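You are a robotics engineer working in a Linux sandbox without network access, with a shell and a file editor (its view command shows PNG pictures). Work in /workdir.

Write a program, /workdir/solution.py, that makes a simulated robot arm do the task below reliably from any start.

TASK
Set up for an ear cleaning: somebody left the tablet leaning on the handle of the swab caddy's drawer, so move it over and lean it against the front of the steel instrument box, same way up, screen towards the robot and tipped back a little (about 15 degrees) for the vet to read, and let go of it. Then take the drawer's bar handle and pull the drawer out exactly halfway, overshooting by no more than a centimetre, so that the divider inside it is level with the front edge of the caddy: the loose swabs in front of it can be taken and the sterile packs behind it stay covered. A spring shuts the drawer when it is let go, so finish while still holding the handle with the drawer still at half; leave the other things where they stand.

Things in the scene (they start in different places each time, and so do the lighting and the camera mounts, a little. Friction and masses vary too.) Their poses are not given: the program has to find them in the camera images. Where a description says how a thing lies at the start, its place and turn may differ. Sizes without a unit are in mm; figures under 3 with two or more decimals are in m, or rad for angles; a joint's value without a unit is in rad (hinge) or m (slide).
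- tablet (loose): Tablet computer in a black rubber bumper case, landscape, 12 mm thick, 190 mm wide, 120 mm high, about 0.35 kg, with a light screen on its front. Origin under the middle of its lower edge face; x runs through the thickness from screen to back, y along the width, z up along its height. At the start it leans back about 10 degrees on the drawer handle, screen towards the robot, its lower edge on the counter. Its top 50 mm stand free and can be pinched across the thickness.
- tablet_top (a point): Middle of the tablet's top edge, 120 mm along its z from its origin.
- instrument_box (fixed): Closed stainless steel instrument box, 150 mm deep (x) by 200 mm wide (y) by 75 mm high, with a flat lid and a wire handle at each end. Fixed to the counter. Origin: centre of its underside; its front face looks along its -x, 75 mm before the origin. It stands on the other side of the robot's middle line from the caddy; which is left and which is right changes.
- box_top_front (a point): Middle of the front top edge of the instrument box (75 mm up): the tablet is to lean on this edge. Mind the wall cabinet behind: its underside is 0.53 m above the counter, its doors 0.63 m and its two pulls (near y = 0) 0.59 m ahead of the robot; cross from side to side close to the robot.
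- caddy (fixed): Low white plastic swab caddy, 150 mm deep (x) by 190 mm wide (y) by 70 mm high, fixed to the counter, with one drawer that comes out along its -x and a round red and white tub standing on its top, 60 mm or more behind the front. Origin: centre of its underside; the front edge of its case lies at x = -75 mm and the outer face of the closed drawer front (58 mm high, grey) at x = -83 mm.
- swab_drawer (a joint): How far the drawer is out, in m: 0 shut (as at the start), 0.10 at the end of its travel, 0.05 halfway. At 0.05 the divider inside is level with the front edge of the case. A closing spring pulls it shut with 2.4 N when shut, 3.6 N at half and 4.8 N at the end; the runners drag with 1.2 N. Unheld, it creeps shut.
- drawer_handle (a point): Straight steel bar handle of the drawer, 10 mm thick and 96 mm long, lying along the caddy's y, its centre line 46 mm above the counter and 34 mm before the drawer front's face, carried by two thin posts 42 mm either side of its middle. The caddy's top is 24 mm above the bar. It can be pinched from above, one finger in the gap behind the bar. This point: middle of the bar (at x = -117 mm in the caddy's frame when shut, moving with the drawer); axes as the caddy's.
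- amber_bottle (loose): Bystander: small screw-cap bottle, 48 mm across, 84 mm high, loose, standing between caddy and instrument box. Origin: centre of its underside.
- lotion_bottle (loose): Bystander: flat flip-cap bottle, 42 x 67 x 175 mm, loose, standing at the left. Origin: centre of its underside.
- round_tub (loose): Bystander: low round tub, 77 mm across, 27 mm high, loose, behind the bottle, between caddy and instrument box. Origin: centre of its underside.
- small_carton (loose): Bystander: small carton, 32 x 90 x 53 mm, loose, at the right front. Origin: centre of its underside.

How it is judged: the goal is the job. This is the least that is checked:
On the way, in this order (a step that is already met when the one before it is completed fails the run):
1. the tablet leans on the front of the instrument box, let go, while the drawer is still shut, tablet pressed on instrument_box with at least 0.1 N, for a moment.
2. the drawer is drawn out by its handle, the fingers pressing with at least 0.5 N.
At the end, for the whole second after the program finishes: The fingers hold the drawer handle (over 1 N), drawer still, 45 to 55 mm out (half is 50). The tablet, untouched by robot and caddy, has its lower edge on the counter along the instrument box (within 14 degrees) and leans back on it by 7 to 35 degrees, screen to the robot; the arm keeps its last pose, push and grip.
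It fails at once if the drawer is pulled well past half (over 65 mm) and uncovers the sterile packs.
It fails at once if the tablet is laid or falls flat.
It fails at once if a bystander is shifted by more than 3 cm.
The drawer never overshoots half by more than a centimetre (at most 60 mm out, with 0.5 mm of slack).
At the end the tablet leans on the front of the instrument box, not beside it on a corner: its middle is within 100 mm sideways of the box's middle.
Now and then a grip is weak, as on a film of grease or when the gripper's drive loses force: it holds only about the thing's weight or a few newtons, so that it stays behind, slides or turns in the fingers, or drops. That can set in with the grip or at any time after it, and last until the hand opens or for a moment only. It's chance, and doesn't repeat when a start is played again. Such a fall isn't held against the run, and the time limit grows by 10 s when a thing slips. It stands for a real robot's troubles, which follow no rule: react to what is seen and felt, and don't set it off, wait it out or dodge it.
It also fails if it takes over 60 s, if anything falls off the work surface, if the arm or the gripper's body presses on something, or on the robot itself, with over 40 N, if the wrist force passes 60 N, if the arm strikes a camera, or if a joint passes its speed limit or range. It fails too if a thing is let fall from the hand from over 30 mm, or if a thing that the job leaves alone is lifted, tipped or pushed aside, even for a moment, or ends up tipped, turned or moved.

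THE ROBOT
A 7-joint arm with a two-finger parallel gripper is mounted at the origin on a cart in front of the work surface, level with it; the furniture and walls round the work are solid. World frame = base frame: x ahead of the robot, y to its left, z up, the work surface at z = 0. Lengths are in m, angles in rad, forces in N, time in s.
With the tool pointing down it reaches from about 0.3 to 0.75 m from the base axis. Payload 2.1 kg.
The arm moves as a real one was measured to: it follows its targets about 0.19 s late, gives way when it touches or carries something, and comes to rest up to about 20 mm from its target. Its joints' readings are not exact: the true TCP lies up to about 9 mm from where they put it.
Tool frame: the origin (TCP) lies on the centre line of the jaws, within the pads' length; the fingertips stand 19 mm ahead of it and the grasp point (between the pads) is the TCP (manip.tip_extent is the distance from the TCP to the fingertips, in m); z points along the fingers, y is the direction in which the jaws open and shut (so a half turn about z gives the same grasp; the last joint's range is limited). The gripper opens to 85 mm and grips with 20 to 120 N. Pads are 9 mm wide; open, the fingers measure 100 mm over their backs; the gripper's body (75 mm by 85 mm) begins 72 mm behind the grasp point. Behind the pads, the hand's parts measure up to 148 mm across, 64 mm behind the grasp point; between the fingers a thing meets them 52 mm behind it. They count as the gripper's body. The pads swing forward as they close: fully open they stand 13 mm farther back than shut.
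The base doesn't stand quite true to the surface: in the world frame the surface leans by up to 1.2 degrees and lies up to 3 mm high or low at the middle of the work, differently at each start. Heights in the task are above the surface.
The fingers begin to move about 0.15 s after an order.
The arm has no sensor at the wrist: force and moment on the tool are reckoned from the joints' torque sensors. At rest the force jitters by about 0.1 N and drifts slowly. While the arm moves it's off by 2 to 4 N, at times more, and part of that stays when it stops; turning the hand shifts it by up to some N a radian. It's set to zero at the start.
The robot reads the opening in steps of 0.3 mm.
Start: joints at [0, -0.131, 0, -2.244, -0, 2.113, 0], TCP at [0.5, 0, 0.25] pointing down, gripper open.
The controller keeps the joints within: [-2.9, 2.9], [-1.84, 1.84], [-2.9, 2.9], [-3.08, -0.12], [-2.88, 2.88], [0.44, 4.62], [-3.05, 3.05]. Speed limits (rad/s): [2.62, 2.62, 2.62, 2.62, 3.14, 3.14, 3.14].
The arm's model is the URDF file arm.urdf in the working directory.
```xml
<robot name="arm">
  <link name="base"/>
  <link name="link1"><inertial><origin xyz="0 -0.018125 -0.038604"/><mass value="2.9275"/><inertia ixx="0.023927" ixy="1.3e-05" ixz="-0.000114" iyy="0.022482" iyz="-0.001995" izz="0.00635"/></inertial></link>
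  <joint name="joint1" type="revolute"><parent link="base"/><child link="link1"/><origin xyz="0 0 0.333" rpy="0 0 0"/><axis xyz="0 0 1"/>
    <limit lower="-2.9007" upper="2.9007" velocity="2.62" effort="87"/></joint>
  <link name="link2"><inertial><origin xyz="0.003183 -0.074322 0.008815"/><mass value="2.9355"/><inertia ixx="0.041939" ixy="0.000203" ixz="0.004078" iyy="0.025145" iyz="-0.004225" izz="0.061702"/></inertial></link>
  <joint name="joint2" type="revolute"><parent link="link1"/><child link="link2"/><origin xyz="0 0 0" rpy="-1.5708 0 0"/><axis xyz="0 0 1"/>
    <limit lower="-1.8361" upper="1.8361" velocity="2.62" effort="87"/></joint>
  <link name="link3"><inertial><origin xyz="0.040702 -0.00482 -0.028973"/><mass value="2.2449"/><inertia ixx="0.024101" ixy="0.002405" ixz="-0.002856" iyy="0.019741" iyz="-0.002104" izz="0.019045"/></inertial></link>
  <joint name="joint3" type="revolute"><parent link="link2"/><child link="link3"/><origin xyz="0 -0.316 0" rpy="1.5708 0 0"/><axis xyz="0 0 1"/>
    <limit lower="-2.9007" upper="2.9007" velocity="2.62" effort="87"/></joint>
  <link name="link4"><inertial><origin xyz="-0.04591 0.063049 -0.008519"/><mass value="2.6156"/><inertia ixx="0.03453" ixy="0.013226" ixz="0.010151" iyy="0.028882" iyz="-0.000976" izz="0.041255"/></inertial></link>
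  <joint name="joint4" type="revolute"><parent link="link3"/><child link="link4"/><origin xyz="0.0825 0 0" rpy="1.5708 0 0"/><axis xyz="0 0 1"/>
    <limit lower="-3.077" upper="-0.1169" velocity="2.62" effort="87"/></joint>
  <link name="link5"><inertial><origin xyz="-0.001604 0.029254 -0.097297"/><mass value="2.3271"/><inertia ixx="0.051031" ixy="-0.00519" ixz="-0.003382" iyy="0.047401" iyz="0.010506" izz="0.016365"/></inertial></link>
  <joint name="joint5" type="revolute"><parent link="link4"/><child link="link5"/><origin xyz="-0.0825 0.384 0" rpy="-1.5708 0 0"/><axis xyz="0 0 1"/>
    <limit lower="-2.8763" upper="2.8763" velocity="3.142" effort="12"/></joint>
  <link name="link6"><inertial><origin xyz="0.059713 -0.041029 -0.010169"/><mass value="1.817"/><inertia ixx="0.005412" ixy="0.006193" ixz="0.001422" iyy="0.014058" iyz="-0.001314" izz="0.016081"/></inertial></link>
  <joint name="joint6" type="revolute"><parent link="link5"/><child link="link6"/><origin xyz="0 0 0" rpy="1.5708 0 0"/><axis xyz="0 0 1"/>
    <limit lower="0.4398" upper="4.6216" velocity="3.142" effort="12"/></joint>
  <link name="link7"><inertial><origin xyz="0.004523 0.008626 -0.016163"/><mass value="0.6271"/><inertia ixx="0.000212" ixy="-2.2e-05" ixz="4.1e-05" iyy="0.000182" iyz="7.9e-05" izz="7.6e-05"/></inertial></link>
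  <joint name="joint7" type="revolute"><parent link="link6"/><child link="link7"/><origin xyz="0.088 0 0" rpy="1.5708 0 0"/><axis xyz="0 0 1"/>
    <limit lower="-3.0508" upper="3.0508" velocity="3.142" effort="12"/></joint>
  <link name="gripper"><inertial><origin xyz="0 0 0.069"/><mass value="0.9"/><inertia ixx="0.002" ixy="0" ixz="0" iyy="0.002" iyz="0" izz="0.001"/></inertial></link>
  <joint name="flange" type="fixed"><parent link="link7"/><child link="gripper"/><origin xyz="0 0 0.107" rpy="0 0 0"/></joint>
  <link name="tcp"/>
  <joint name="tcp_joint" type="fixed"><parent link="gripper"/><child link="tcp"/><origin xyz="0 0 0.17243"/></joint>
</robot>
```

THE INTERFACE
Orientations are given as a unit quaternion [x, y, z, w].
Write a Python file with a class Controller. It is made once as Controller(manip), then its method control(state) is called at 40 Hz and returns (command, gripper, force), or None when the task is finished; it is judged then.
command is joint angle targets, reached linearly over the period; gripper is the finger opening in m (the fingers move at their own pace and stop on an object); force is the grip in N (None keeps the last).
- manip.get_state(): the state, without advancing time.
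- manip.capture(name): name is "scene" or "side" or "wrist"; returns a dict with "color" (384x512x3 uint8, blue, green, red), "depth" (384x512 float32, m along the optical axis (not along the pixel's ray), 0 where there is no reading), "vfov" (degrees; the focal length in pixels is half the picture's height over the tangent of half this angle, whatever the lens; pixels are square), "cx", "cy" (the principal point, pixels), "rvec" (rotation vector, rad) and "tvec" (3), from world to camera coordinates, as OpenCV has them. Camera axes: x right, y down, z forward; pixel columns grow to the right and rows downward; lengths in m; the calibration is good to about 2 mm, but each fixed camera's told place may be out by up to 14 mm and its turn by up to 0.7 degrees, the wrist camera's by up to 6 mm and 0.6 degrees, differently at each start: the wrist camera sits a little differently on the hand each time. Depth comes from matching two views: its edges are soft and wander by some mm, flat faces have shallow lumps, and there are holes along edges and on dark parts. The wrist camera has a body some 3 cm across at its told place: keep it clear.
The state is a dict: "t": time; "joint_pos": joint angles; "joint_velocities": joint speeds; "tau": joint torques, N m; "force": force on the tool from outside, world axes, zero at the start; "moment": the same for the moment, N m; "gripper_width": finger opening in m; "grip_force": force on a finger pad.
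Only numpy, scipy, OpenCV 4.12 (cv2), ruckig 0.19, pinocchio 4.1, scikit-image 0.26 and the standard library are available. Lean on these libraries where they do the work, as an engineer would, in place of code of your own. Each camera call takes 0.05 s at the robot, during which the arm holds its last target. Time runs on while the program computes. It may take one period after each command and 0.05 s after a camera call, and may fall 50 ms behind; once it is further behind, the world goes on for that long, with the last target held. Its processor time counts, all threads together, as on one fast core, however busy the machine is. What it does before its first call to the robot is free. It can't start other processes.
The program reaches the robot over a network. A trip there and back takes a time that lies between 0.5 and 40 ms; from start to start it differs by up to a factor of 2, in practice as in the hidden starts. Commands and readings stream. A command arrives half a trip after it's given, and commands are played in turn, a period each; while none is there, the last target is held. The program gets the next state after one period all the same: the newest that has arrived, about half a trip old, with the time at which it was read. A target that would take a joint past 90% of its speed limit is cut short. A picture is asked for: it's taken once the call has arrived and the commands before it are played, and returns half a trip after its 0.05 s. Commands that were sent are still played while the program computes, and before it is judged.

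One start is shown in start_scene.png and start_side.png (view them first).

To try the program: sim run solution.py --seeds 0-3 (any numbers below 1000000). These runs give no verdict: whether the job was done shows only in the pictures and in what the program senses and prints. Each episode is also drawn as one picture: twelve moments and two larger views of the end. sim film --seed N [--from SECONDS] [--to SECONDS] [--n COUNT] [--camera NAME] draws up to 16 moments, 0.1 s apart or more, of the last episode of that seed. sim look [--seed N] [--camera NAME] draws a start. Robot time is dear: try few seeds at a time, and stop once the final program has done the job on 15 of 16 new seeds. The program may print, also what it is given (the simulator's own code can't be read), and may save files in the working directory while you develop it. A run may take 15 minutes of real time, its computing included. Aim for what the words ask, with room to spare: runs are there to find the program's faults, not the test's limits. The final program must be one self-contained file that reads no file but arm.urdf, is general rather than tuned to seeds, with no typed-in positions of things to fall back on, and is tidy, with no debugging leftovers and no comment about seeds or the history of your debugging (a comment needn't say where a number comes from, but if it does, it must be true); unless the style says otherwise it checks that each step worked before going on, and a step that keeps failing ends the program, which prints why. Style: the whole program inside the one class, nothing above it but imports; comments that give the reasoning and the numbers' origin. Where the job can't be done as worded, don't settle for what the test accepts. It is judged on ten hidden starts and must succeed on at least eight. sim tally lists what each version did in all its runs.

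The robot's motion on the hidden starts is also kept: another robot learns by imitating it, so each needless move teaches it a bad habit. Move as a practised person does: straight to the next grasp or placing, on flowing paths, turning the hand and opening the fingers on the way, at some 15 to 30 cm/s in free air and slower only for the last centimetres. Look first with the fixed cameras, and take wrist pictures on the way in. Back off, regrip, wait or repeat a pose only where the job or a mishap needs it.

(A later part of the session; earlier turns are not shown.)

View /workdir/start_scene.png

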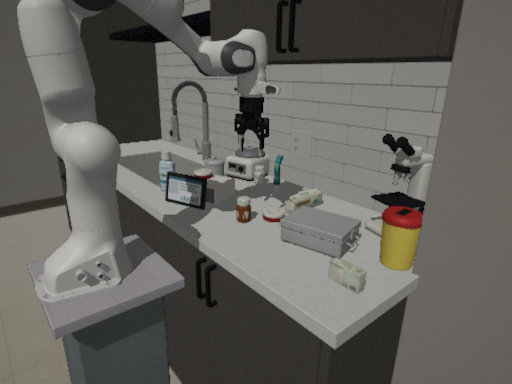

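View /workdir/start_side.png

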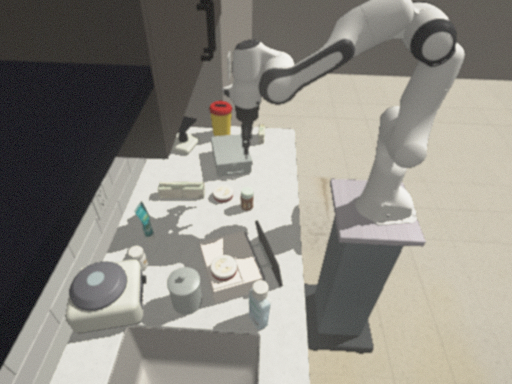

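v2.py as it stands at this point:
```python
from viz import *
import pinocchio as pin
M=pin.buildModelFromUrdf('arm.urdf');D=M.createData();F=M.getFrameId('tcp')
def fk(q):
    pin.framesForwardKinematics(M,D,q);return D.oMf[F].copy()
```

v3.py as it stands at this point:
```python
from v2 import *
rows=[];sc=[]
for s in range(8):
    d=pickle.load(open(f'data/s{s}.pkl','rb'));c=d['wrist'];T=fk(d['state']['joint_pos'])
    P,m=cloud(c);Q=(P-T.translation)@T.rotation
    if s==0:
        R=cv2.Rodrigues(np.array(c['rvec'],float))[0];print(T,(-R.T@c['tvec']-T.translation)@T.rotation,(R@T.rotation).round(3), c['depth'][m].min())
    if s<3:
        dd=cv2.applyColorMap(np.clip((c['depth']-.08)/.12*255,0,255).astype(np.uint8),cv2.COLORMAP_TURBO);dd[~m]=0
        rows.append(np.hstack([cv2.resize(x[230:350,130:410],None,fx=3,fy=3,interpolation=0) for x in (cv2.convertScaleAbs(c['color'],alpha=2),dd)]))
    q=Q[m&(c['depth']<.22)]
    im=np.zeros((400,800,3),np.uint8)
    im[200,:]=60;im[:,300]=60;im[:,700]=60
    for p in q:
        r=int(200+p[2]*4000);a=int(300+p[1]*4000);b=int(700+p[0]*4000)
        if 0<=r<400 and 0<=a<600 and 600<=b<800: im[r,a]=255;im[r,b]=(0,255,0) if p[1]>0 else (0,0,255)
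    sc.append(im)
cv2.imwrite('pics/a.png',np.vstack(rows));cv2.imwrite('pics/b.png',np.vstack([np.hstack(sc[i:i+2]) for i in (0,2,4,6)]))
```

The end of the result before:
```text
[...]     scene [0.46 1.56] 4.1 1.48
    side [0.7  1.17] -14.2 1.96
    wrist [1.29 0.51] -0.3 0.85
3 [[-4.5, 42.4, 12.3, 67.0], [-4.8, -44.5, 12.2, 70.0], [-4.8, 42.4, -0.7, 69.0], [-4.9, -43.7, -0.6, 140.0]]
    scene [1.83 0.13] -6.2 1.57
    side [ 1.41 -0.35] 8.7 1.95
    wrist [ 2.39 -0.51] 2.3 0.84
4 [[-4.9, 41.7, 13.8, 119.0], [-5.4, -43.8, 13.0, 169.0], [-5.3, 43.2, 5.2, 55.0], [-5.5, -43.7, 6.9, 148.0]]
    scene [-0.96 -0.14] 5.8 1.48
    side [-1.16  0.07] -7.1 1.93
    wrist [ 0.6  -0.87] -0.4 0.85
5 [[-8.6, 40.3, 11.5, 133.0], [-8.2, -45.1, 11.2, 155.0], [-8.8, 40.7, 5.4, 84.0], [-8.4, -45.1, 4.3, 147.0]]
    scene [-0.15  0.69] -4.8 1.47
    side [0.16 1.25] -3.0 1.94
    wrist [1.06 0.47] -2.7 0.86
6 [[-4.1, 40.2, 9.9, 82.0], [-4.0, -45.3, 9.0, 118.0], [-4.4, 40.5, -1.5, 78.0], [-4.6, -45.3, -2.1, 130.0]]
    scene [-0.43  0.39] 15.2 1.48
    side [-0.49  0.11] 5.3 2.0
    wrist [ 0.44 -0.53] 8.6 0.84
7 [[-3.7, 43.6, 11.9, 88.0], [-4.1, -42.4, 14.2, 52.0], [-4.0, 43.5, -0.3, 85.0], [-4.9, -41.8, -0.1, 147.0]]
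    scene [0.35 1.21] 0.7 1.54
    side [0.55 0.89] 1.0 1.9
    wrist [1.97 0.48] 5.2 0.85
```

```bash
cd /workdir; cat > core.py <<'E'
import cv2
import numpy as np
import pinocchio as pin
from scipy.spatial.transform import Rotation
import pickle, time

class Base:
    PERIOD = 0.025
    def __init__(self, manip):
        self.manip = manip
        self.model = pin.buildModelFromUrdf("arm.urdf")
        self.data = self.model.createData()
        self.tcp_frame = self.model.getFrameId("tcp")
        self.level = pin.SE3.Identity()
        self.moves = []
        self.opening, self.squeeze = 0.085, 60.0
        self.job = self.run()
        self.log=[];self.pics=[]
    def fk(self,q):
        pin.framesForwardKinematics(self.model,self.data,q)
        return self.level*self.data.oMf[self.tcp_frame]
    def cloud(self,c,step=1):
        d=c['depth'];h,w=d.shape;f=h/2/np.tan(np.radians(c['vfov'])/2)
        v,u=np.nonzero(d[::step,::step]>0);v*=step;u*=step;z=d[v,u]
        P=np.stack([(u-c['cx'])*z/f,(v-c['cy'])*z/f,z],-1)
        R=cv2.Rodrigues(np.array(c['rvec'],float))[0]
        return (P-np.ravel(c['tvec']))@R
    def plane(self,p):
        p=p[(abs(p[:,2])<.04)&(p[:,0]>.33)&(p[:,0]<.75)&(abs(p[:,1])<.45)]
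        A=np.c_[p[:,:2],np.ones(len(p))];k=np.ones(len(p),bool)
        for tol in(.02,.01,.005,.004):
            co=np.linalg.lstsq(A[k],p[k,2],rcond=None)[0];k=abs(A@co-p[:,2])<tol
        return co
    def grid(self,p):
        return np.histogram2d(p[:,0],p[:,1],(100,200),((.25,.85),(-.6,.6)))[0]>0
    def rect(self,ev,size,side):
        best=(-1e9,)
        a=(np.arange(51)-25)*.006;X,Y=np.meshgrid(a,a,indexing='ij')
        top,low=ev
        for yaw in np.radians(np.arange(-60,61,4)):
            u=abs(X*np.cos(yaw)+Y*np.sin(yaw))-size[0]/2;v=abs(-X*np.sin(yaw)+Y*np.cos(yaw))-size[1]/2
            d=np.maximum(u,v)
            K=np.where(d<0,1,np.where(d<.018,-1,0)).astype('f4')
            S=cv2.filter2D(top-low,-1,K,borderType=cv2.BORDER_CONSTANT)
            S[:,(slice(0,100) if side>0 else slice(100,200))]=-1e9
            i,j=np.unravel_index(S.argmax(),S.shape)
            if S[i,j]>best[0]:best=(S[i,j],.25+(i+.5)*.006,-.6+(j+.5)*.006,yaw)
        return np.array(best[1:])
    def local(self,p,pose):
        c,s=np.cos(pose[-1]),np.sin(pose[-1]);d=p[:,:2]-pose[:2]
        return d@[c,s],d@[-s,c],p[:,2]
    def survey(self,pics):
        top=np.zeros((100,200),'f4');low=top.copy();cl=[]
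        for n,w in(('scene',1),('side',1),('wrist',2)):
            p=self.cloud(pics[n],2 if n=='wrist' else 1);co=self.plane(p)
            p[:,2]-=p[:,:2]@co[:2]+co[2];cl.append(p)
            t=self.grid(p[abs(p[:,2]-.072)<.01]);top+=w*t;low+=w*(self.grid(p[abs(p[:,2])<.01])&~t)
        self.co=co
        p=np.vstack(cl);r=[self.rect((top,low),(.15,.195),s) for s in(1,-1)]
        sc=[]
        for x in r:
            u,v,h=self.local(p,x);sc.append(((abs(u+.115)<.03)&(abs(v)<.08)&(abs(h-.108)<.016)).sum())
        k=int(np.argmax(sc));return r[k],r[1-k],sc,top-low
    def frame(self,p):
        s=self.side
        R=Rotation.from_euler('ZY',p[3:5]).as_matrix()@np.array([[0,s,0],[s,0,0],[0,0,-1.]])
        return pin.SE3(R,p[:3].copy())
    def ik(self,p,q):
        G=self.level.inverse()*self.frame(p);q=q.copy()
        for _ in range(3):
            J=pin.computeFrameJacobian(self.model,self.data,q,self.tcp_frame,pin.LOCAL_WORLD_ALIGNED)
            T=pin.updateFramePlacement(self.model,self.data,self.tcp_frame)
            e=np.r_[G.translation-T.translation,pin.log3(G.rotation@T.rotation.T)]
            Ji=np.linalg.pinv(J);n=np.zeros(7);n[2]=-.05*q[2]
            q+=Ji@e+n-Ji@(J@n)
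        return q
    def pose(self,t):
        p=self.origin.copy()
        for t0,T,d in self.moves:
            s=np.clip((t-t0)/T,0,1);p+=d*s**3*(10-15*s+6*s*s)
        return p
    def go(self,g,T):
        self.moves.append((self.t,T,np.array(g)-self.pose(1e9)))
    def wait(self,T):
        e=self.t+T
        while self.t<e: yield
    def snap(self,n='wrist'):
        c=self.manip.capture(n);self.pics.append((n,c,self.state,self.manip.get_state(),self.t));return c
    def control(self,st):
        self.state=st
        self.t=max(getattr(self,'t',0)+self.PERIOD,st['t'])
        try: next(self.job)
        except StopIteration:
            pickle.dump((self.log,self.pics),open(f'data/id{int(self.side)}.pkl','wb'));return None
        self.q=self.ik(self.pose(self.t),self.q)
        self.log.append(dict(st,cmd=self.q.copy(),clock=self.t,op=self.opening))
        return self.q,self.opening,self.squeeze
class Controller(Base):
    def run(self):
        cad,box,sc,_=self.survey({n:self.snap(n) for n in('scene','side','wrist')})
        print(cad,box,sc,self.manip.get_state()['t'])
        self.t=self.manip.get_state()['t']
        self.side=np.sign(cad[1]);self.q=self.state['joint_pos'].copy()
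        self.origin=np.array([.5,0,.25,-self.side*np.pi/2,0])
        def at(o,x,z,lean): return [o[0]+x*np.cos(o[2]),o[1]+x*np.sin(o[2]),z,o[2],lean]
        self.opening=.045
        self.go(at(cad,-.105,.175,.17),1.8)
        yield from self.wait(1.1);self.snap()
        yield from self.wait(.5);self.snap()
        yield from self.wait(1.);self.snap()
        self.go(at(cad,-.13,.175,.17),1.)
        yield from self.wait(1.6);self.snap()
        self.go([.38,0,.17,0,.2],1.6);yield from self.wait(.8)
        self.go(at(box,-.08,.15,.26),1.6)
        yield from self.wait(1.2);self.snap()
        yield from self.wait(1.2);self.snap()
        self.opening=.0
        self.go(at(box,-.08,.125,.26),1.)
        yield from self.wait(1.6);self.snap()
        self.opening=.03
        self.go(at(box,-.13,.17,.0),1.)
        yield from self.wait(1.6)
E
cat > v5.py <<'E'
from core import *
b=Controller(None);ims=[]
for s in range(8):
    d=pickle.load(open(f'data/s{s}.pkl','rb'));t=time.time()
    c,x,sc,ev=b.survey(d);print(s,c.round(3),x.round(3),sc,time.time()-t)
    im=cv2.cvtColor(cv2.resize(np.uint8(ev*30+128),None,fx=4,fy=4,interpolation=0),8)
    for o,col in((c,(0,0,255)),(x,(0,255,0))):
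        R=np.array([[np.cos(o[2]),np.sin(o[2])],[-np.sin(o[2]),np.cos(o[2])]])
        P=np.array([[1,1],[1,-1],[-1,-1],[-1,1]])*[.075,.097]@R+o[:2]
        cv2.polylines(im,[np.int32((P-[.25,-.6])[:,::-1]/.0015)],True,col)
    ims.append(im[::-1,::-1])
cv2.imwrite('pics/a.png',np.vstack([np.hstack(ims[i:i+2]) for i in (0,2,4,6)]))
E
python3 v5.py
```

View /workdir/pics/a.png

```text
0 [0.469 0.213 1.047] [ 0.517 -0.099  0.14 ] [np.int64(0), np.int64(0)] 0.23742032051086426
1 [ 0.529 -0.195  0.628] [0.499 0.195 0.   ] [np.int64(0), np.int64(1081)] 0.20273733139038086
2 [ 0.553  0.195 -0.349] [ 0.565 -0.177 -0.279] [np.int64(580), np.int64(0)] 0.1865384578704834
3 [ 0.553 -0.267  0.07 ] [ 0.559  0.255 -0.279] [np.int64(0), np.int64(827)] 0.19637393951416016
4 [ 0.589  0.171 -0.209] [ 0.589 -0.177 -0.209] [np.int64(928), np.int64(0)] 0.19732379913330078
5 [ 0.523 -0.201  0.14 ] [ 0.547  0.243 -0.279] [np.int64(0), np.int64(941)] 0.1905968189239502
6 [0.511 0.291 0.   ] [ 0.481 -0.183 -0.07 ] [np.int64(411), np.int64(0)] 0.18918657302856445
7 [ 0.499 -0.267 -0.628] [0.517 0.201 0.209] [np.int64(0), np.int64(1236)] 0.19341540336608887
```

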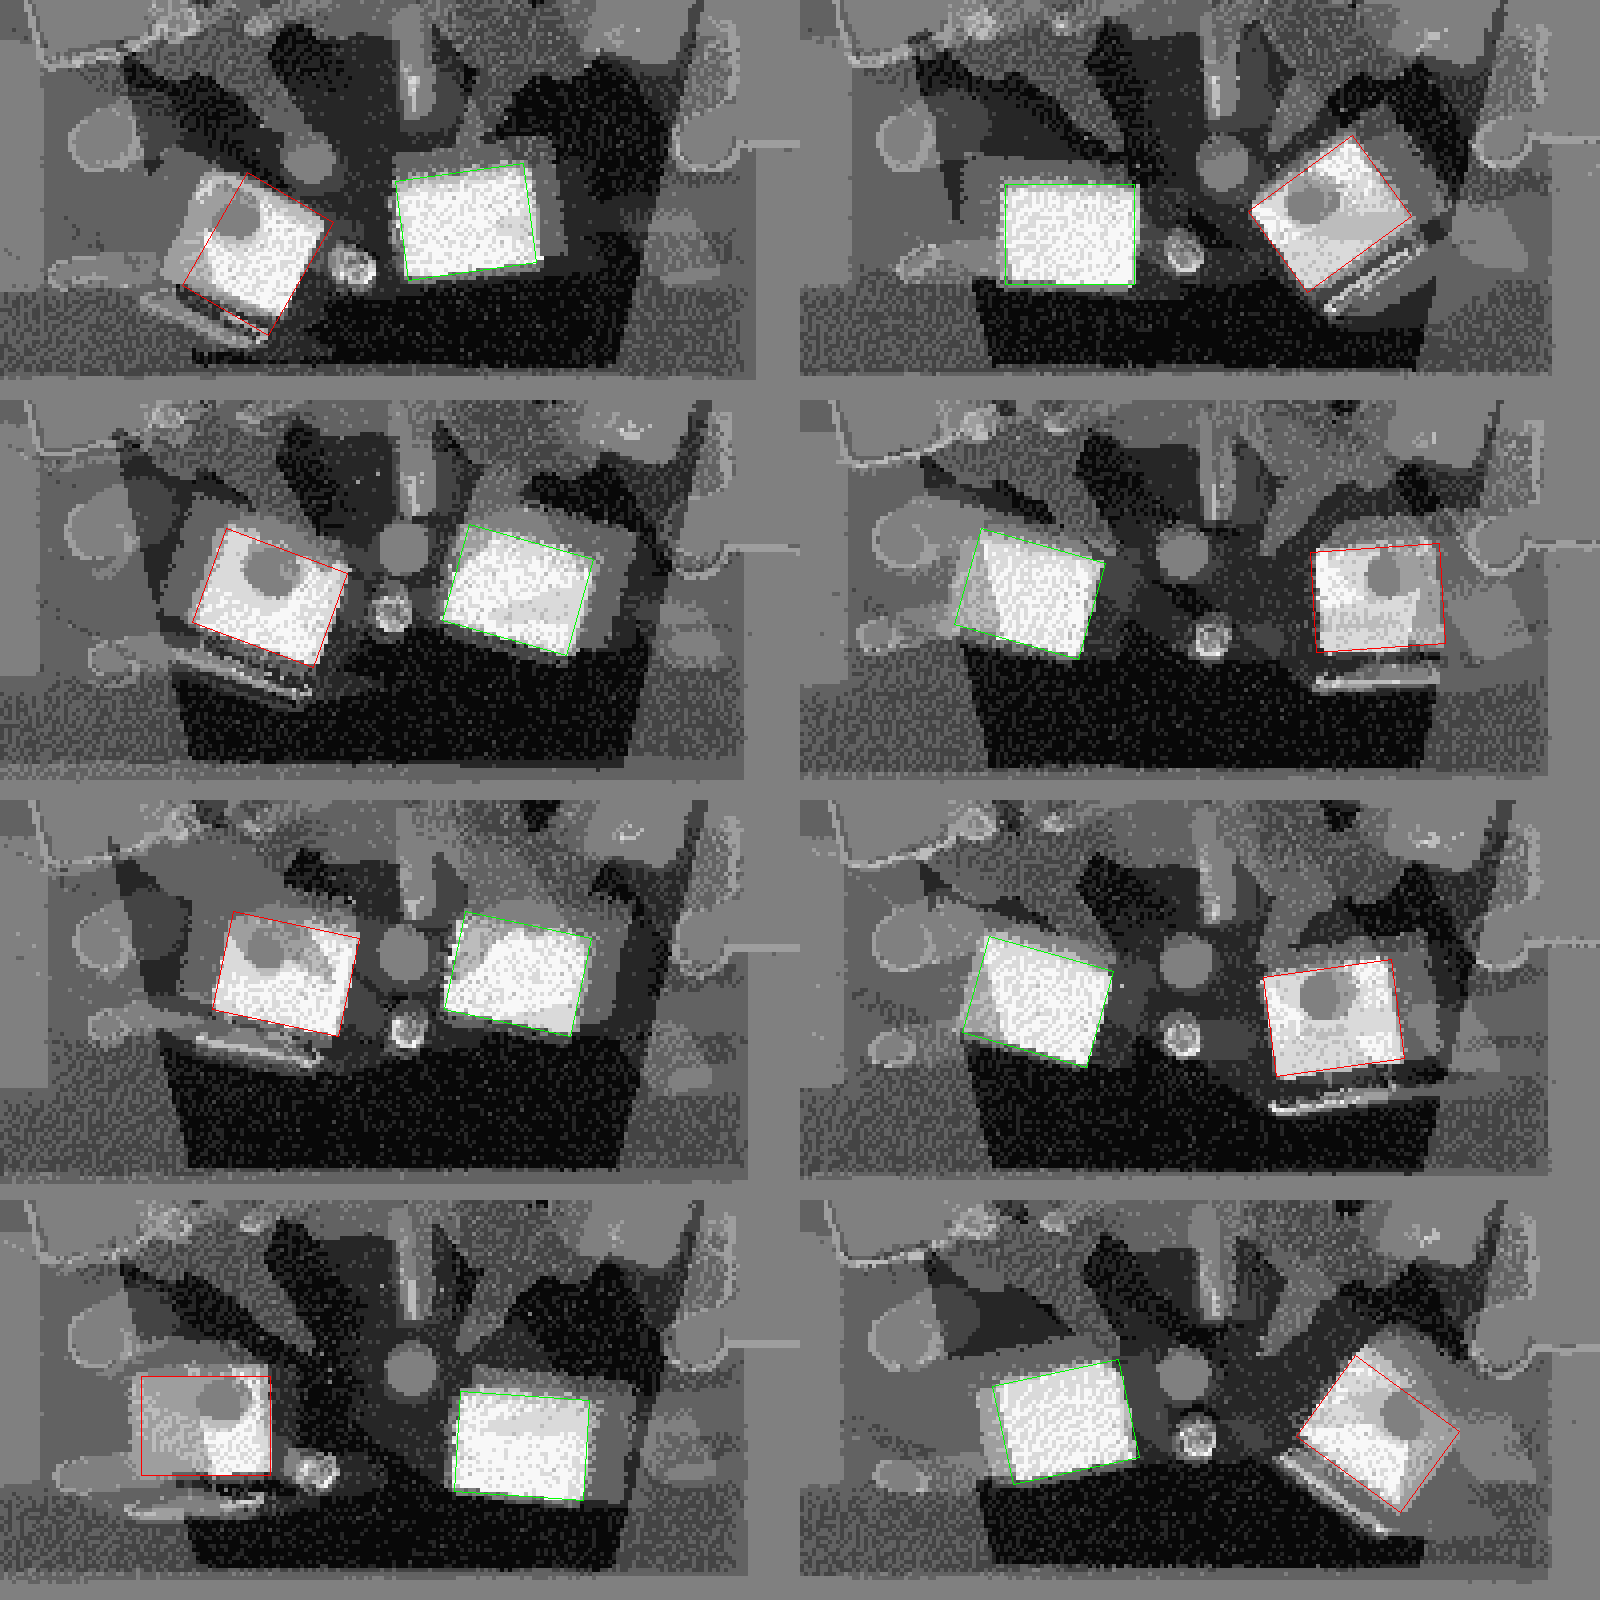

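```bash
cd /workdir; sim run core.py --seeds 1-2; cat > plot.py <<'E'
import numpy as np,cv2
def plot(panels,t,path,W=1500,H=230):
    out=[];cols=[(0,0,220),(0,150,0),(220,0,0),(0,150,200),(200,0,200),(150,150,0),(0,0,0)]
    for name,Y in panels:
        Y=np.asarray(Y,float);Y=Y[:,None] if Y.ndim==1 else Y
        im=np.full((H,W,3),255,np.uint8);lo,hi=np.nanmin(Y),np.nanmax(Y);hi+=1e-9
        X=60+(t-t[0])/(t[-1]-t[0])*(W-70);fy=lambda y:H-12-(y-lo)/(hi-lo)*(H-30)
        for s in range(int(np.ceil(t[0])),int(t[-1])+1):
            x=int(60+(s-t[0])/(t[-1]-t[0])*(W-70));cv2.line(im,(x,0),(x,H),(225,)*3);cv2.putText(im,str(s),(x,H-2),0,.35,(0,0,0))
        st=10**np.floor(np.log10((hi-lo)/2));st*=5 if (hi-lo)/st>14 else 2 if (hi-lo)/st>7 else 1
        for y in np.arange(np.ceil(lo/st),hi/st)*st:
            cv2.line(im,(60,int(fy(y))),(W,int(fy(y))),(225,)*3);cv2.putText(im,f'{y:.4g}',(2,int(fy(y))),0,.4,(0,0,0))
        for k in range(Y.shape[1]):cv2.polylines(im,[np.int32(np.c_[X,fy(Y[:,k])])],False,cols[k%7],1,16)
        cv2.putText(im,name,(70,14),0,.5,(0,0,0));out.append(im)
    cv2.imwrite(path,np.vstack(out))
E
cat > v6.py <<'E'
from v2 import *;from plot import plot
L,pics=pickle.load(open('data/id-1.pkl','rb'))
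g=lambda k:np.array([l[k] for l in L]);t=g('t');q=g('joint_pos');c=g('cmd')
print(np.diff(t).round(3)[:90])
P=np.array([fk(x).translation for x in q]);C=np.array([fk(x).translation for x in c])
cd=np.array([np.interp(t-.19,t,c[:,j]) for j in range(7)]).T;CD=np.array([fk(x).translation for x in cd])
plot([('pos',np.c_[P,C]),('err vs delayed mm',(P-CD)*1000),('q err',q-cd),('qd',g('joint_velocities')),('force',g('force')),('moment',g('moment')),('w',np.c_[g('gripper_width'),g('op')])],t,'pics/a.png')
ims=[]
for s in(-1,1):
    L,pics=pickle.load(open(f'data/id{s}.pkl','rb'))
    ims+= [p[1]['color'] for p in pics[2:]]
    for n,c,s0,s1,tt in pics[2:]:
        R=cv2.Rodrigues(np.array(c['rvec'],float))[0];o=-R.T@c['tvec']
        P,m=cloud(c);p=P[m];p=p[(abs(p[:,2])<.04)&(p[:,0]>.33)&(p[:,0]<.75)&(abs(p[:,1])<.45)]
        A=np.c_[p[:,0]-.45,p[:,1],np.ones(len(p))];k=np.ones(len(p),bool)
        for tol in(.02,.01,.005,.004):
            co=np.linalg.lstsq(A[k],p[k,2],rcond=None)[0];k=abs(A@co-p[:,2])<tol
        print(s0['t'],s1['t'],[(fk(x['joint_pos']).actInv(o)*1000).round(1) for x in(s0,s1)],np.degrees(co[:2]).round(2),(co[2]*1000).round(1))
cv2.imwrite('pics/b.png',np.vstack([np.hstack(ims[i:i+4]) for i in(0,4,8,12)]))
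E
python3 v6.py
```

View /workdir/pics/a.png

View /workdir/pics/b.png

```text
seed 1: ran (12.32 s, 0.12 s of it while the program computed)
  peaks (forces smoothed over 0.04 s; joint_speed as a share of its limit): {'wrist_N': 1.3, 'joint_speed': 0.37}
  printed:
    [ 0.529      -0.195       0.62831853] [0.499 0.195 0.   ] [np.int64(0), np.int64(1081)] 0.3083
seed 2: ran (12.41 s, 0.23 s of it while the program computed)
  peaks (forces smoothed over 0.04 s; joint_speed as a share of its limit): {'wrist_N': 1.11, 'joint_speed': 0.3}
  printed:
    [ 0.553       0.195      -0.34906585] [ 0.565      -0.177      -0.27925268] [np.int64(580), np.int64(0)] 0.4083
seed 1 drawn, picture: /workdir/pics/film_10_1.png
seed 2 drawn, picture: /workdir/pics/film_10_2.png
2 run
[0.333 0.025 0.025 0.025 0.025 0.025 0.025 0.025 0.025 0.025 0.025 0.025
 0.025 0.025 0.025 0.025 0.025 0.025 0.025 0.025 0.025 0.025 0.025 0.025
 0.025 0.025 0.025 0.025 0.025 0.025 0.025 0.025 0.025 0.025 0.025 0.025
 0.025 0.025 0.025 0.025 0.025 0.025 0.025 0.025 0.092 0.025 0.025 0.025
 0.025 0.025 0.025 0.025 0.025 0.025 0.025 0.025 0.025 0.025 0.025 0.025
 0.025 0.025 0.092 0.025 0.025 0.025 0.025 0.025 0.025 0.025 0.025 0.025
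 0.025 0.025 0.025 0.025 0.025 0.025 0.025 0.025 0.025 0.025 0.025 0.025
 0.025 0.025 0.025 0.025 0.025 0.025]
0.0 0.1833 [array([ -83.9,    9.2, -151. ]), array([ -83.9,    9.2, -151. ])] [ 0.28 -0.75] 1.9
1.4083 1.475 [array([ -83. ,   11.8, -149.6]), array([ -87.2,    1.5, -155.4])] [ 0.13 -1.  ] 0.6
1.925 1.9917 [array([ -82.2,   10.1, -150.1]), array([ -88.5,    6.8, -153.4])] [-0.08 -1.21] -1.3
2.9417 3.0 [array([ -83.9,    9.2, -151. ]), array([ -83.9,    9.2, -151. ])] [-0.13 -1.25] -1.9
4.55 4.6167 [array([ -83.8,    9.2, -151. ]), array([ -83.9,    9.2, -151. ])] [-0.16 -1.28] -2.2
6.5667 6.625 [array([ -87.2,    8.1, -150.8]), array([ -75.9,   11.8, -151.6])] [ 0.15 -0.65] 4.6
7.775 7.8417 [array([ -83.9,    9.2, -151. ]), array([ -83.8,    9.2, -151. ])] [ 0.17 -0.58] 4.7
9.3917 9.4583 [array([ -83.9,    9.2, -151. ]), array([ -83.8,    9.2, -151. ])] [ 0.2 -0.6] 4.8
0.0 0.175 [array([ -83.9,    9.2, -151. ]), array([ -83.9,    9.2, -151. ])] [1.29 0.51] -1.4
1.5333 1.5917 [array([ -82.9,    8.4, -150.2]), array([ -89.8,   13.5, -155.9])] [1.13 0.61] -0.8
2.0417 2.1 [array([ -82.8,    9.2, -150.6]), array([ -89.6,    8.9, -153.3])] [1.06 0.62] -0.2
3.05 3.1083 [array([ -83.9,    9.2, -151. ]), array([ -83.9,    9.2, -151. ])] [1.06 0.61] -0.1
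4.6583 4.7167 [array([ -83.9,    9.2, -151. ]), array([ -83.9,    9.2, -151. ])] [1.05 0.64] -0.0
6.6667 6.725 [array([ -85. ,   10.4, -151. ]), array([ -77. ,    2.1, -151.2])] [ 0.8  -0.11] -2.4
7.875 7.9333 [array([ -83.9,    9.2, -151. ]), array([ -83.8,    9.2, -151. ])] [ 0.62 -0.21] -3.6
9.4833 9.55 [array([ -83.9,    9.2, -151. ]), array([ -83.9,    9.2, -151. ])] [ 0.64 -0.23] -3.6
```

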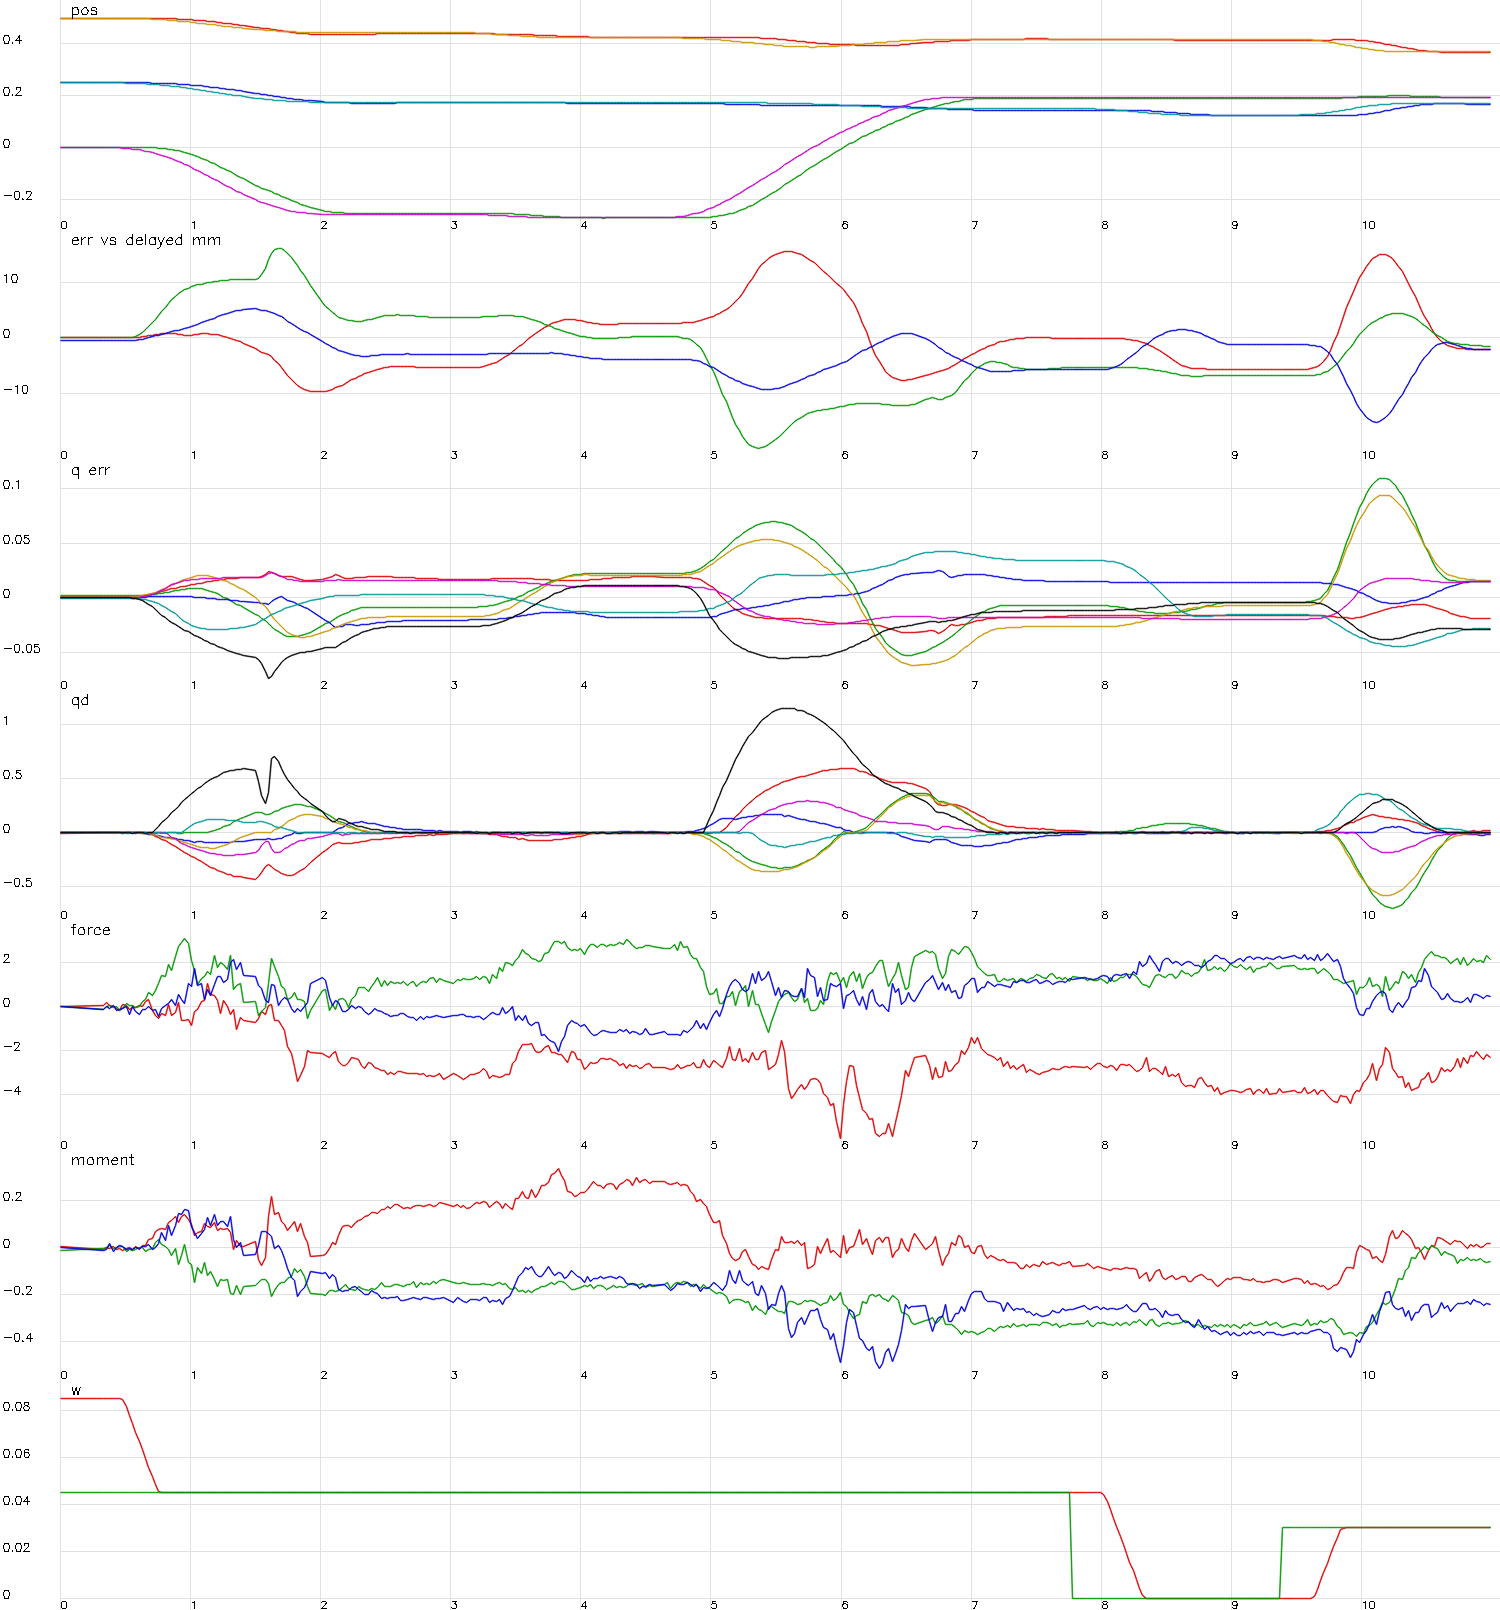

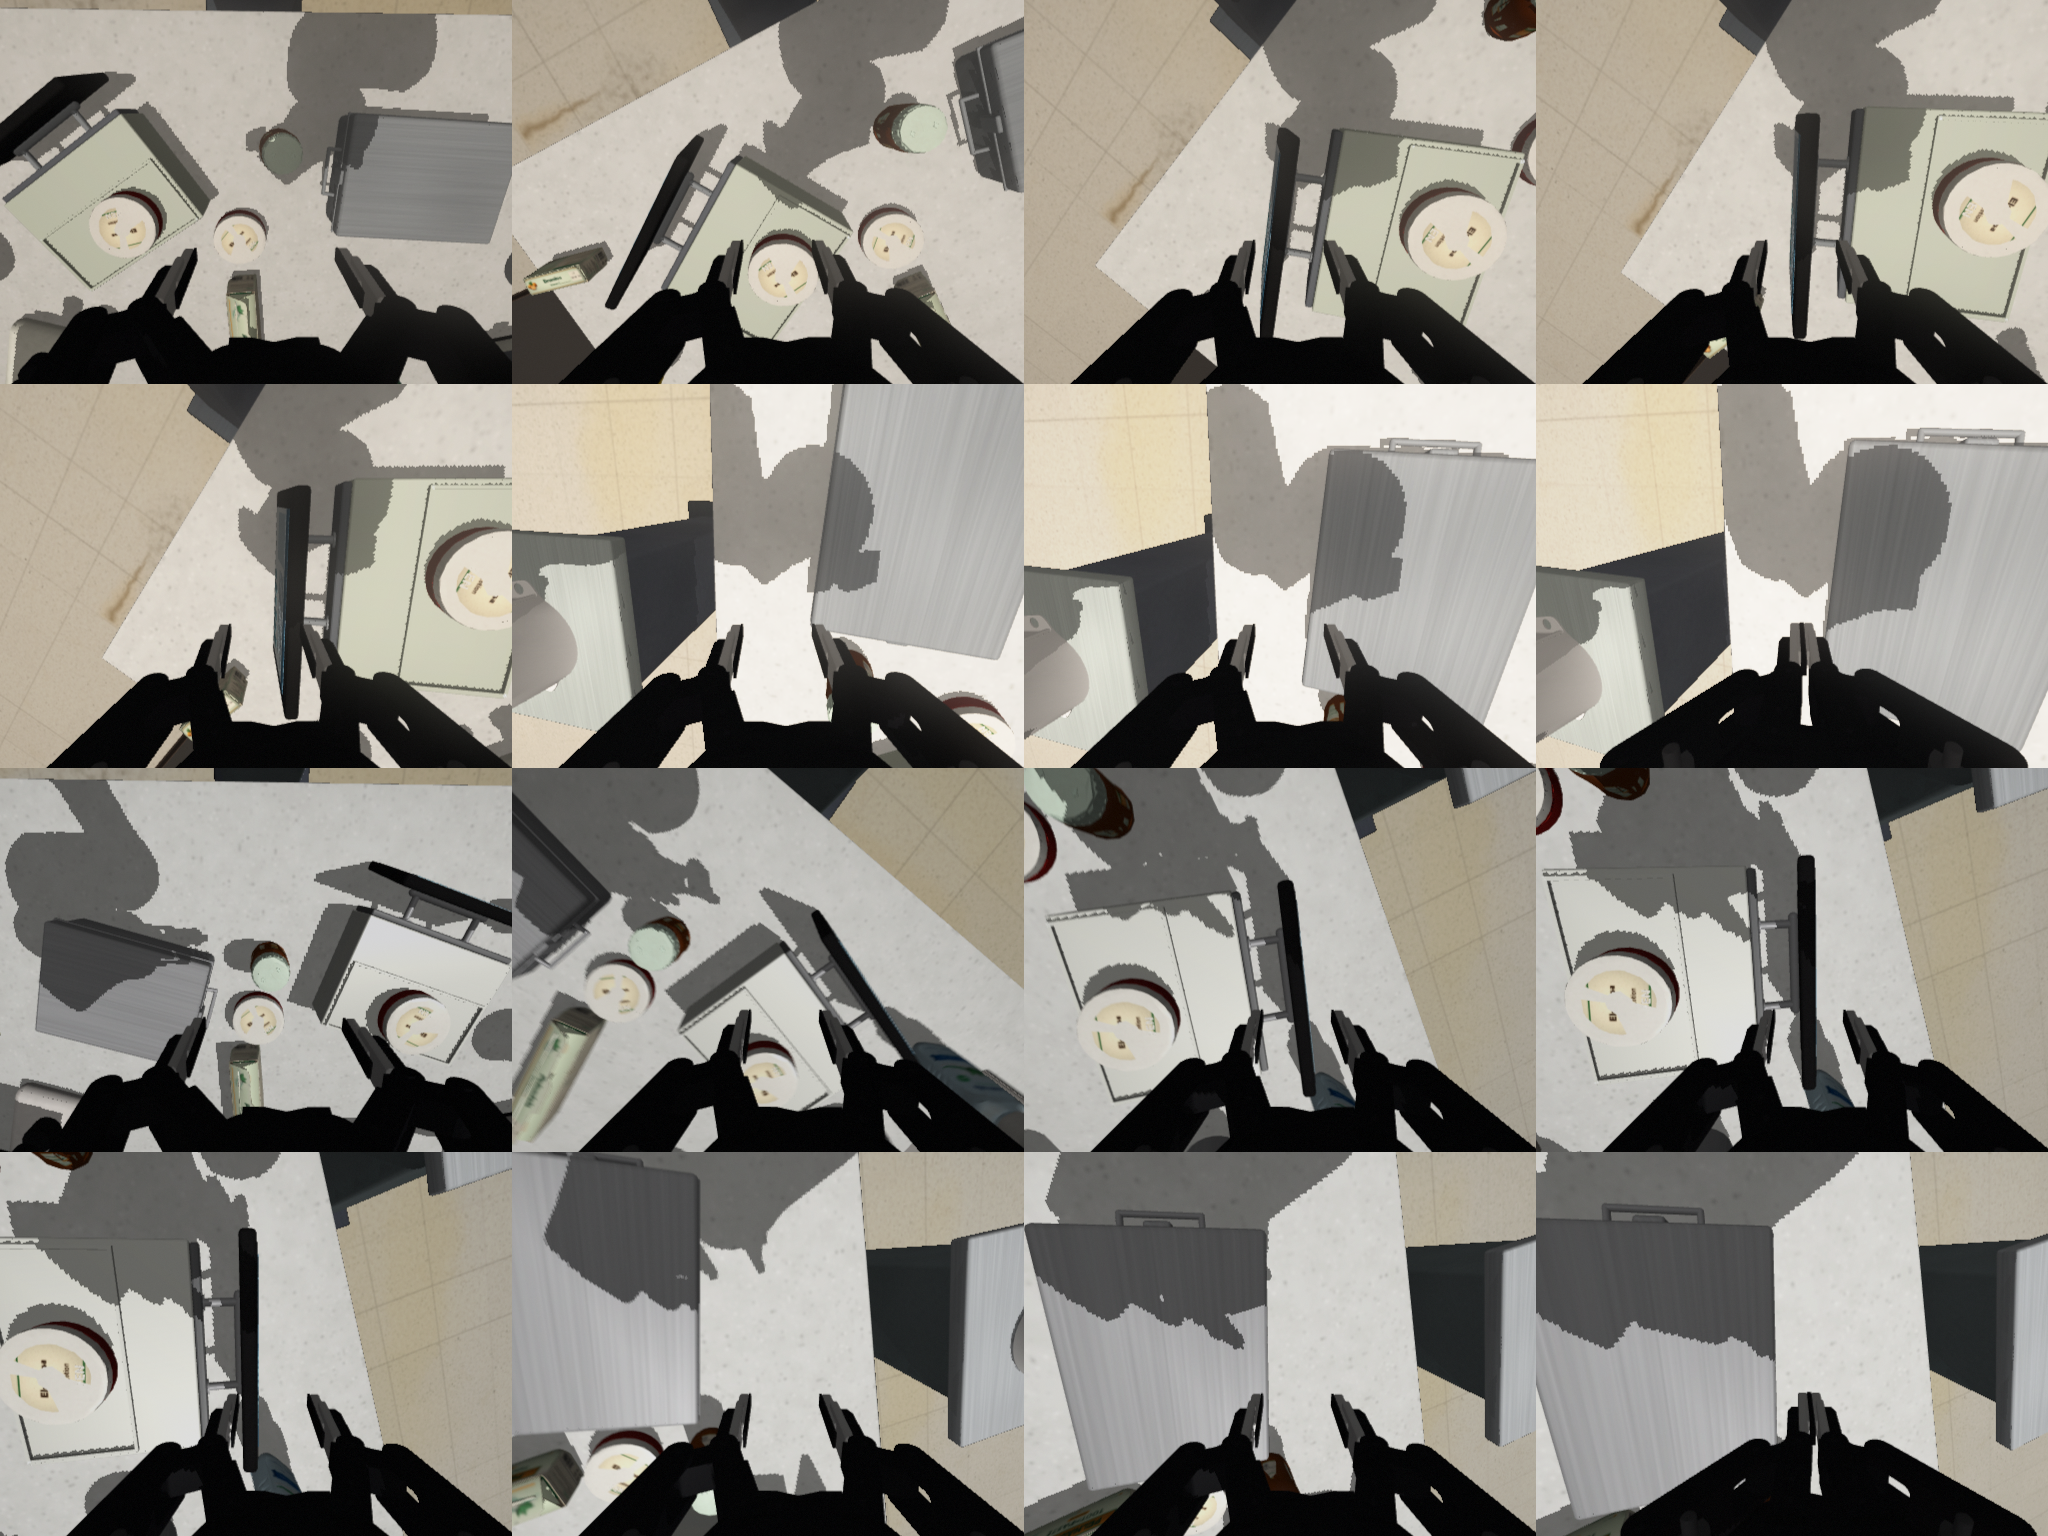

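```bash
cd /workdir; cat > fit.py <<'E'
from v2 import *;from plot import plot
from scipy.optimize import least_squares
from scipy.signal import savgol_filter
import sys
def prep(f,delay):
    L=pickle.load(open(f,'rb'))[0][1:]
    g=lambda k:np.array([l[k] for l in L]);t=g('t');q=g('joint_pos');c=g('cmd');v=g('joint_velocities')
    a=np.gradient(savgol_filter(v,5,2,axis=0),t,axis=0)
    cd=np.array([np.interp(t-delay,t,c[:,j]) for j in range(7)]).T
    ok=np.ones(len(t),bool)
    for i in np.nonzero(np.diff(t)>.03)[0]: ok[max(0,i-3):i+6]=False
    J=np.array([pin.computeFrameJacobian(M,D,x,F,pin.LOCAL_WORLD_ALIGNED).copy() for x in q])
    I=np.array([pin.rnea(M,D,x,y,z)-pin.computeGeneralizedGravity(M,M.createData(),x) for x,y,z in zip(q,v,a)])
    return cd-q,v,a,J,I,ok
for delay in(.025,.04,.055,.07):
    e,v,a,J,I,ok=[np.concatenate(x) for x in zip(*[prep(f'data/id{s}.pkl',delay) for s in(1,-1)])]
    def res(x):
        Kq,Dq,fc,b=x[:28].reshape(4,7);kx,kr,dx,dr,off,arm=x[28:]
        Jf=J.copy();z=Z;Jf[:,:3]+=np.cross(J[:,3:],(-off*z)[:,:,None],axis=1)
        w=np.einsum('nij,nj->ni',Jf,e)*([kx]*3+[kr]*3)-np.einsum('nij,nj->ni',Jf,v)*([dx]*3+[dr]*3)
        r=Kq*e-Dq*v+np.einsum('nij,ni->nj',Jf,w)-fc*np.sign(v)-b-I-arm*a
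        return np.r_[r[(abs(v)>.025)&ok[:,None]],(Kq-[40,30,50,25,35,25,10])*.3]
    Z=J[:,3:,6]
    x0=np.r_[40,30,50,25,35,25,10,4,6,5,5,3,2,1,[.5]*7,[0]*7,400,15,37,2,.17,.1]
    r=least_squares(res,x0);print(delay,np.std(r.fun));print(r.x[:28].reshape(4,7).round(2),r.x[28:].round(2))
E
python3 fit.py
```

```text
0.025 0.2241326981199915
[[ 3.814e+01  2.441e+01  4.800e+01  1.342e+01  3.341e+01  2.290e+01
   1.005e+01]
 [ 8.750e+00  5.670e+00  7.260e+00  3.570e+00  6.790e+00  4.650e+00
   2.050e+00]
 [ 5.600e-01  8.700e-01  7.000e-01  5.300e-01  4.400e-01  5.500e-01
   2.300e-01]
 [ 2.000e-02 -6.600e-01  1.600e-01  3.500e-01  8.000e-02  1.000e-02
   5.000e-02]] [1.4537e+02 1.5700e+00 2.0010e+01 7.0000e-02 1.7000e-01 2.3000e-01]
0.04 0.20554016527127847
[[ 3.845e+01  2.491e+01  4.828e+01  1.493e+01  3.392e+01  2.335e+01
   1.012e+01]
 [ 8.200e+00  5.740e+00  6.820e+00  3.860e+00  6.380e+00  4.360e+00
   1.900e+00]
 [ 5.800e-01  8.800e-01  7.200e-01  5.800e-01  4.700e-01  5.800e-01
   2.400e-01]
 [ 3.000e-02 -7.200e-01  1.600e-01  4.000e-01  9.000e-02  2.000e-02
   6.000e-02]] [1.7072e+02 2.8000e+00 2.2380e+01 3.2000e-01 1.7000e-01 2.2000e-01]
0.055 0.18610484870569832
[[ 3.871e+01  2.533e+01  4.851e+01  1.663e+01  3.433e+01  2.372e+01
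   1.016e+01]
 [ 7.630e+00  5.810e+00  6.340e+00  4.170e+00  5.930e+00  4.000e+00
   1.740e+00]
 [ 5.900e-01  8.800e-01  7.300e-01  6.400e-01  5.000e-01  6.200e-01
   2.600e-01]
 [ 4.000e-02 -7.900e-01  1.700e-01  4.600e-01  1.000e-01  3.000e-02
   7.000e-02]] [2.0037e+02 4.3100e+00 2.4730e+01 5.8000e-01 1.7000e-01 2.0000e-01]
0.07 0.16719543794999595
[[ 3.891e+01  2.575e+01  4.868e+01  1.844e+01  3.462e+01  2.401e+01
   1.013e+01]
 [ 7.020e+00  5.900e+00  5.830e+00  4.470e+00  5.430e+00  3.590e+00
   1.570e+00]
 [ 6.000e-01  8.800e-01  7.400e-01  7.000e-01  5.300e-01  6.600e-01
   2.800e-01]
 [ 5.000e-02 -8.700e-01  1.800e-01  5.200e-01  1.100e-01  4.000e-02
   7.000e-02]] [2.332e+02 5.980e+00 2.669e+01 8.200e-01 1.700e-01 1.700e-01]
```

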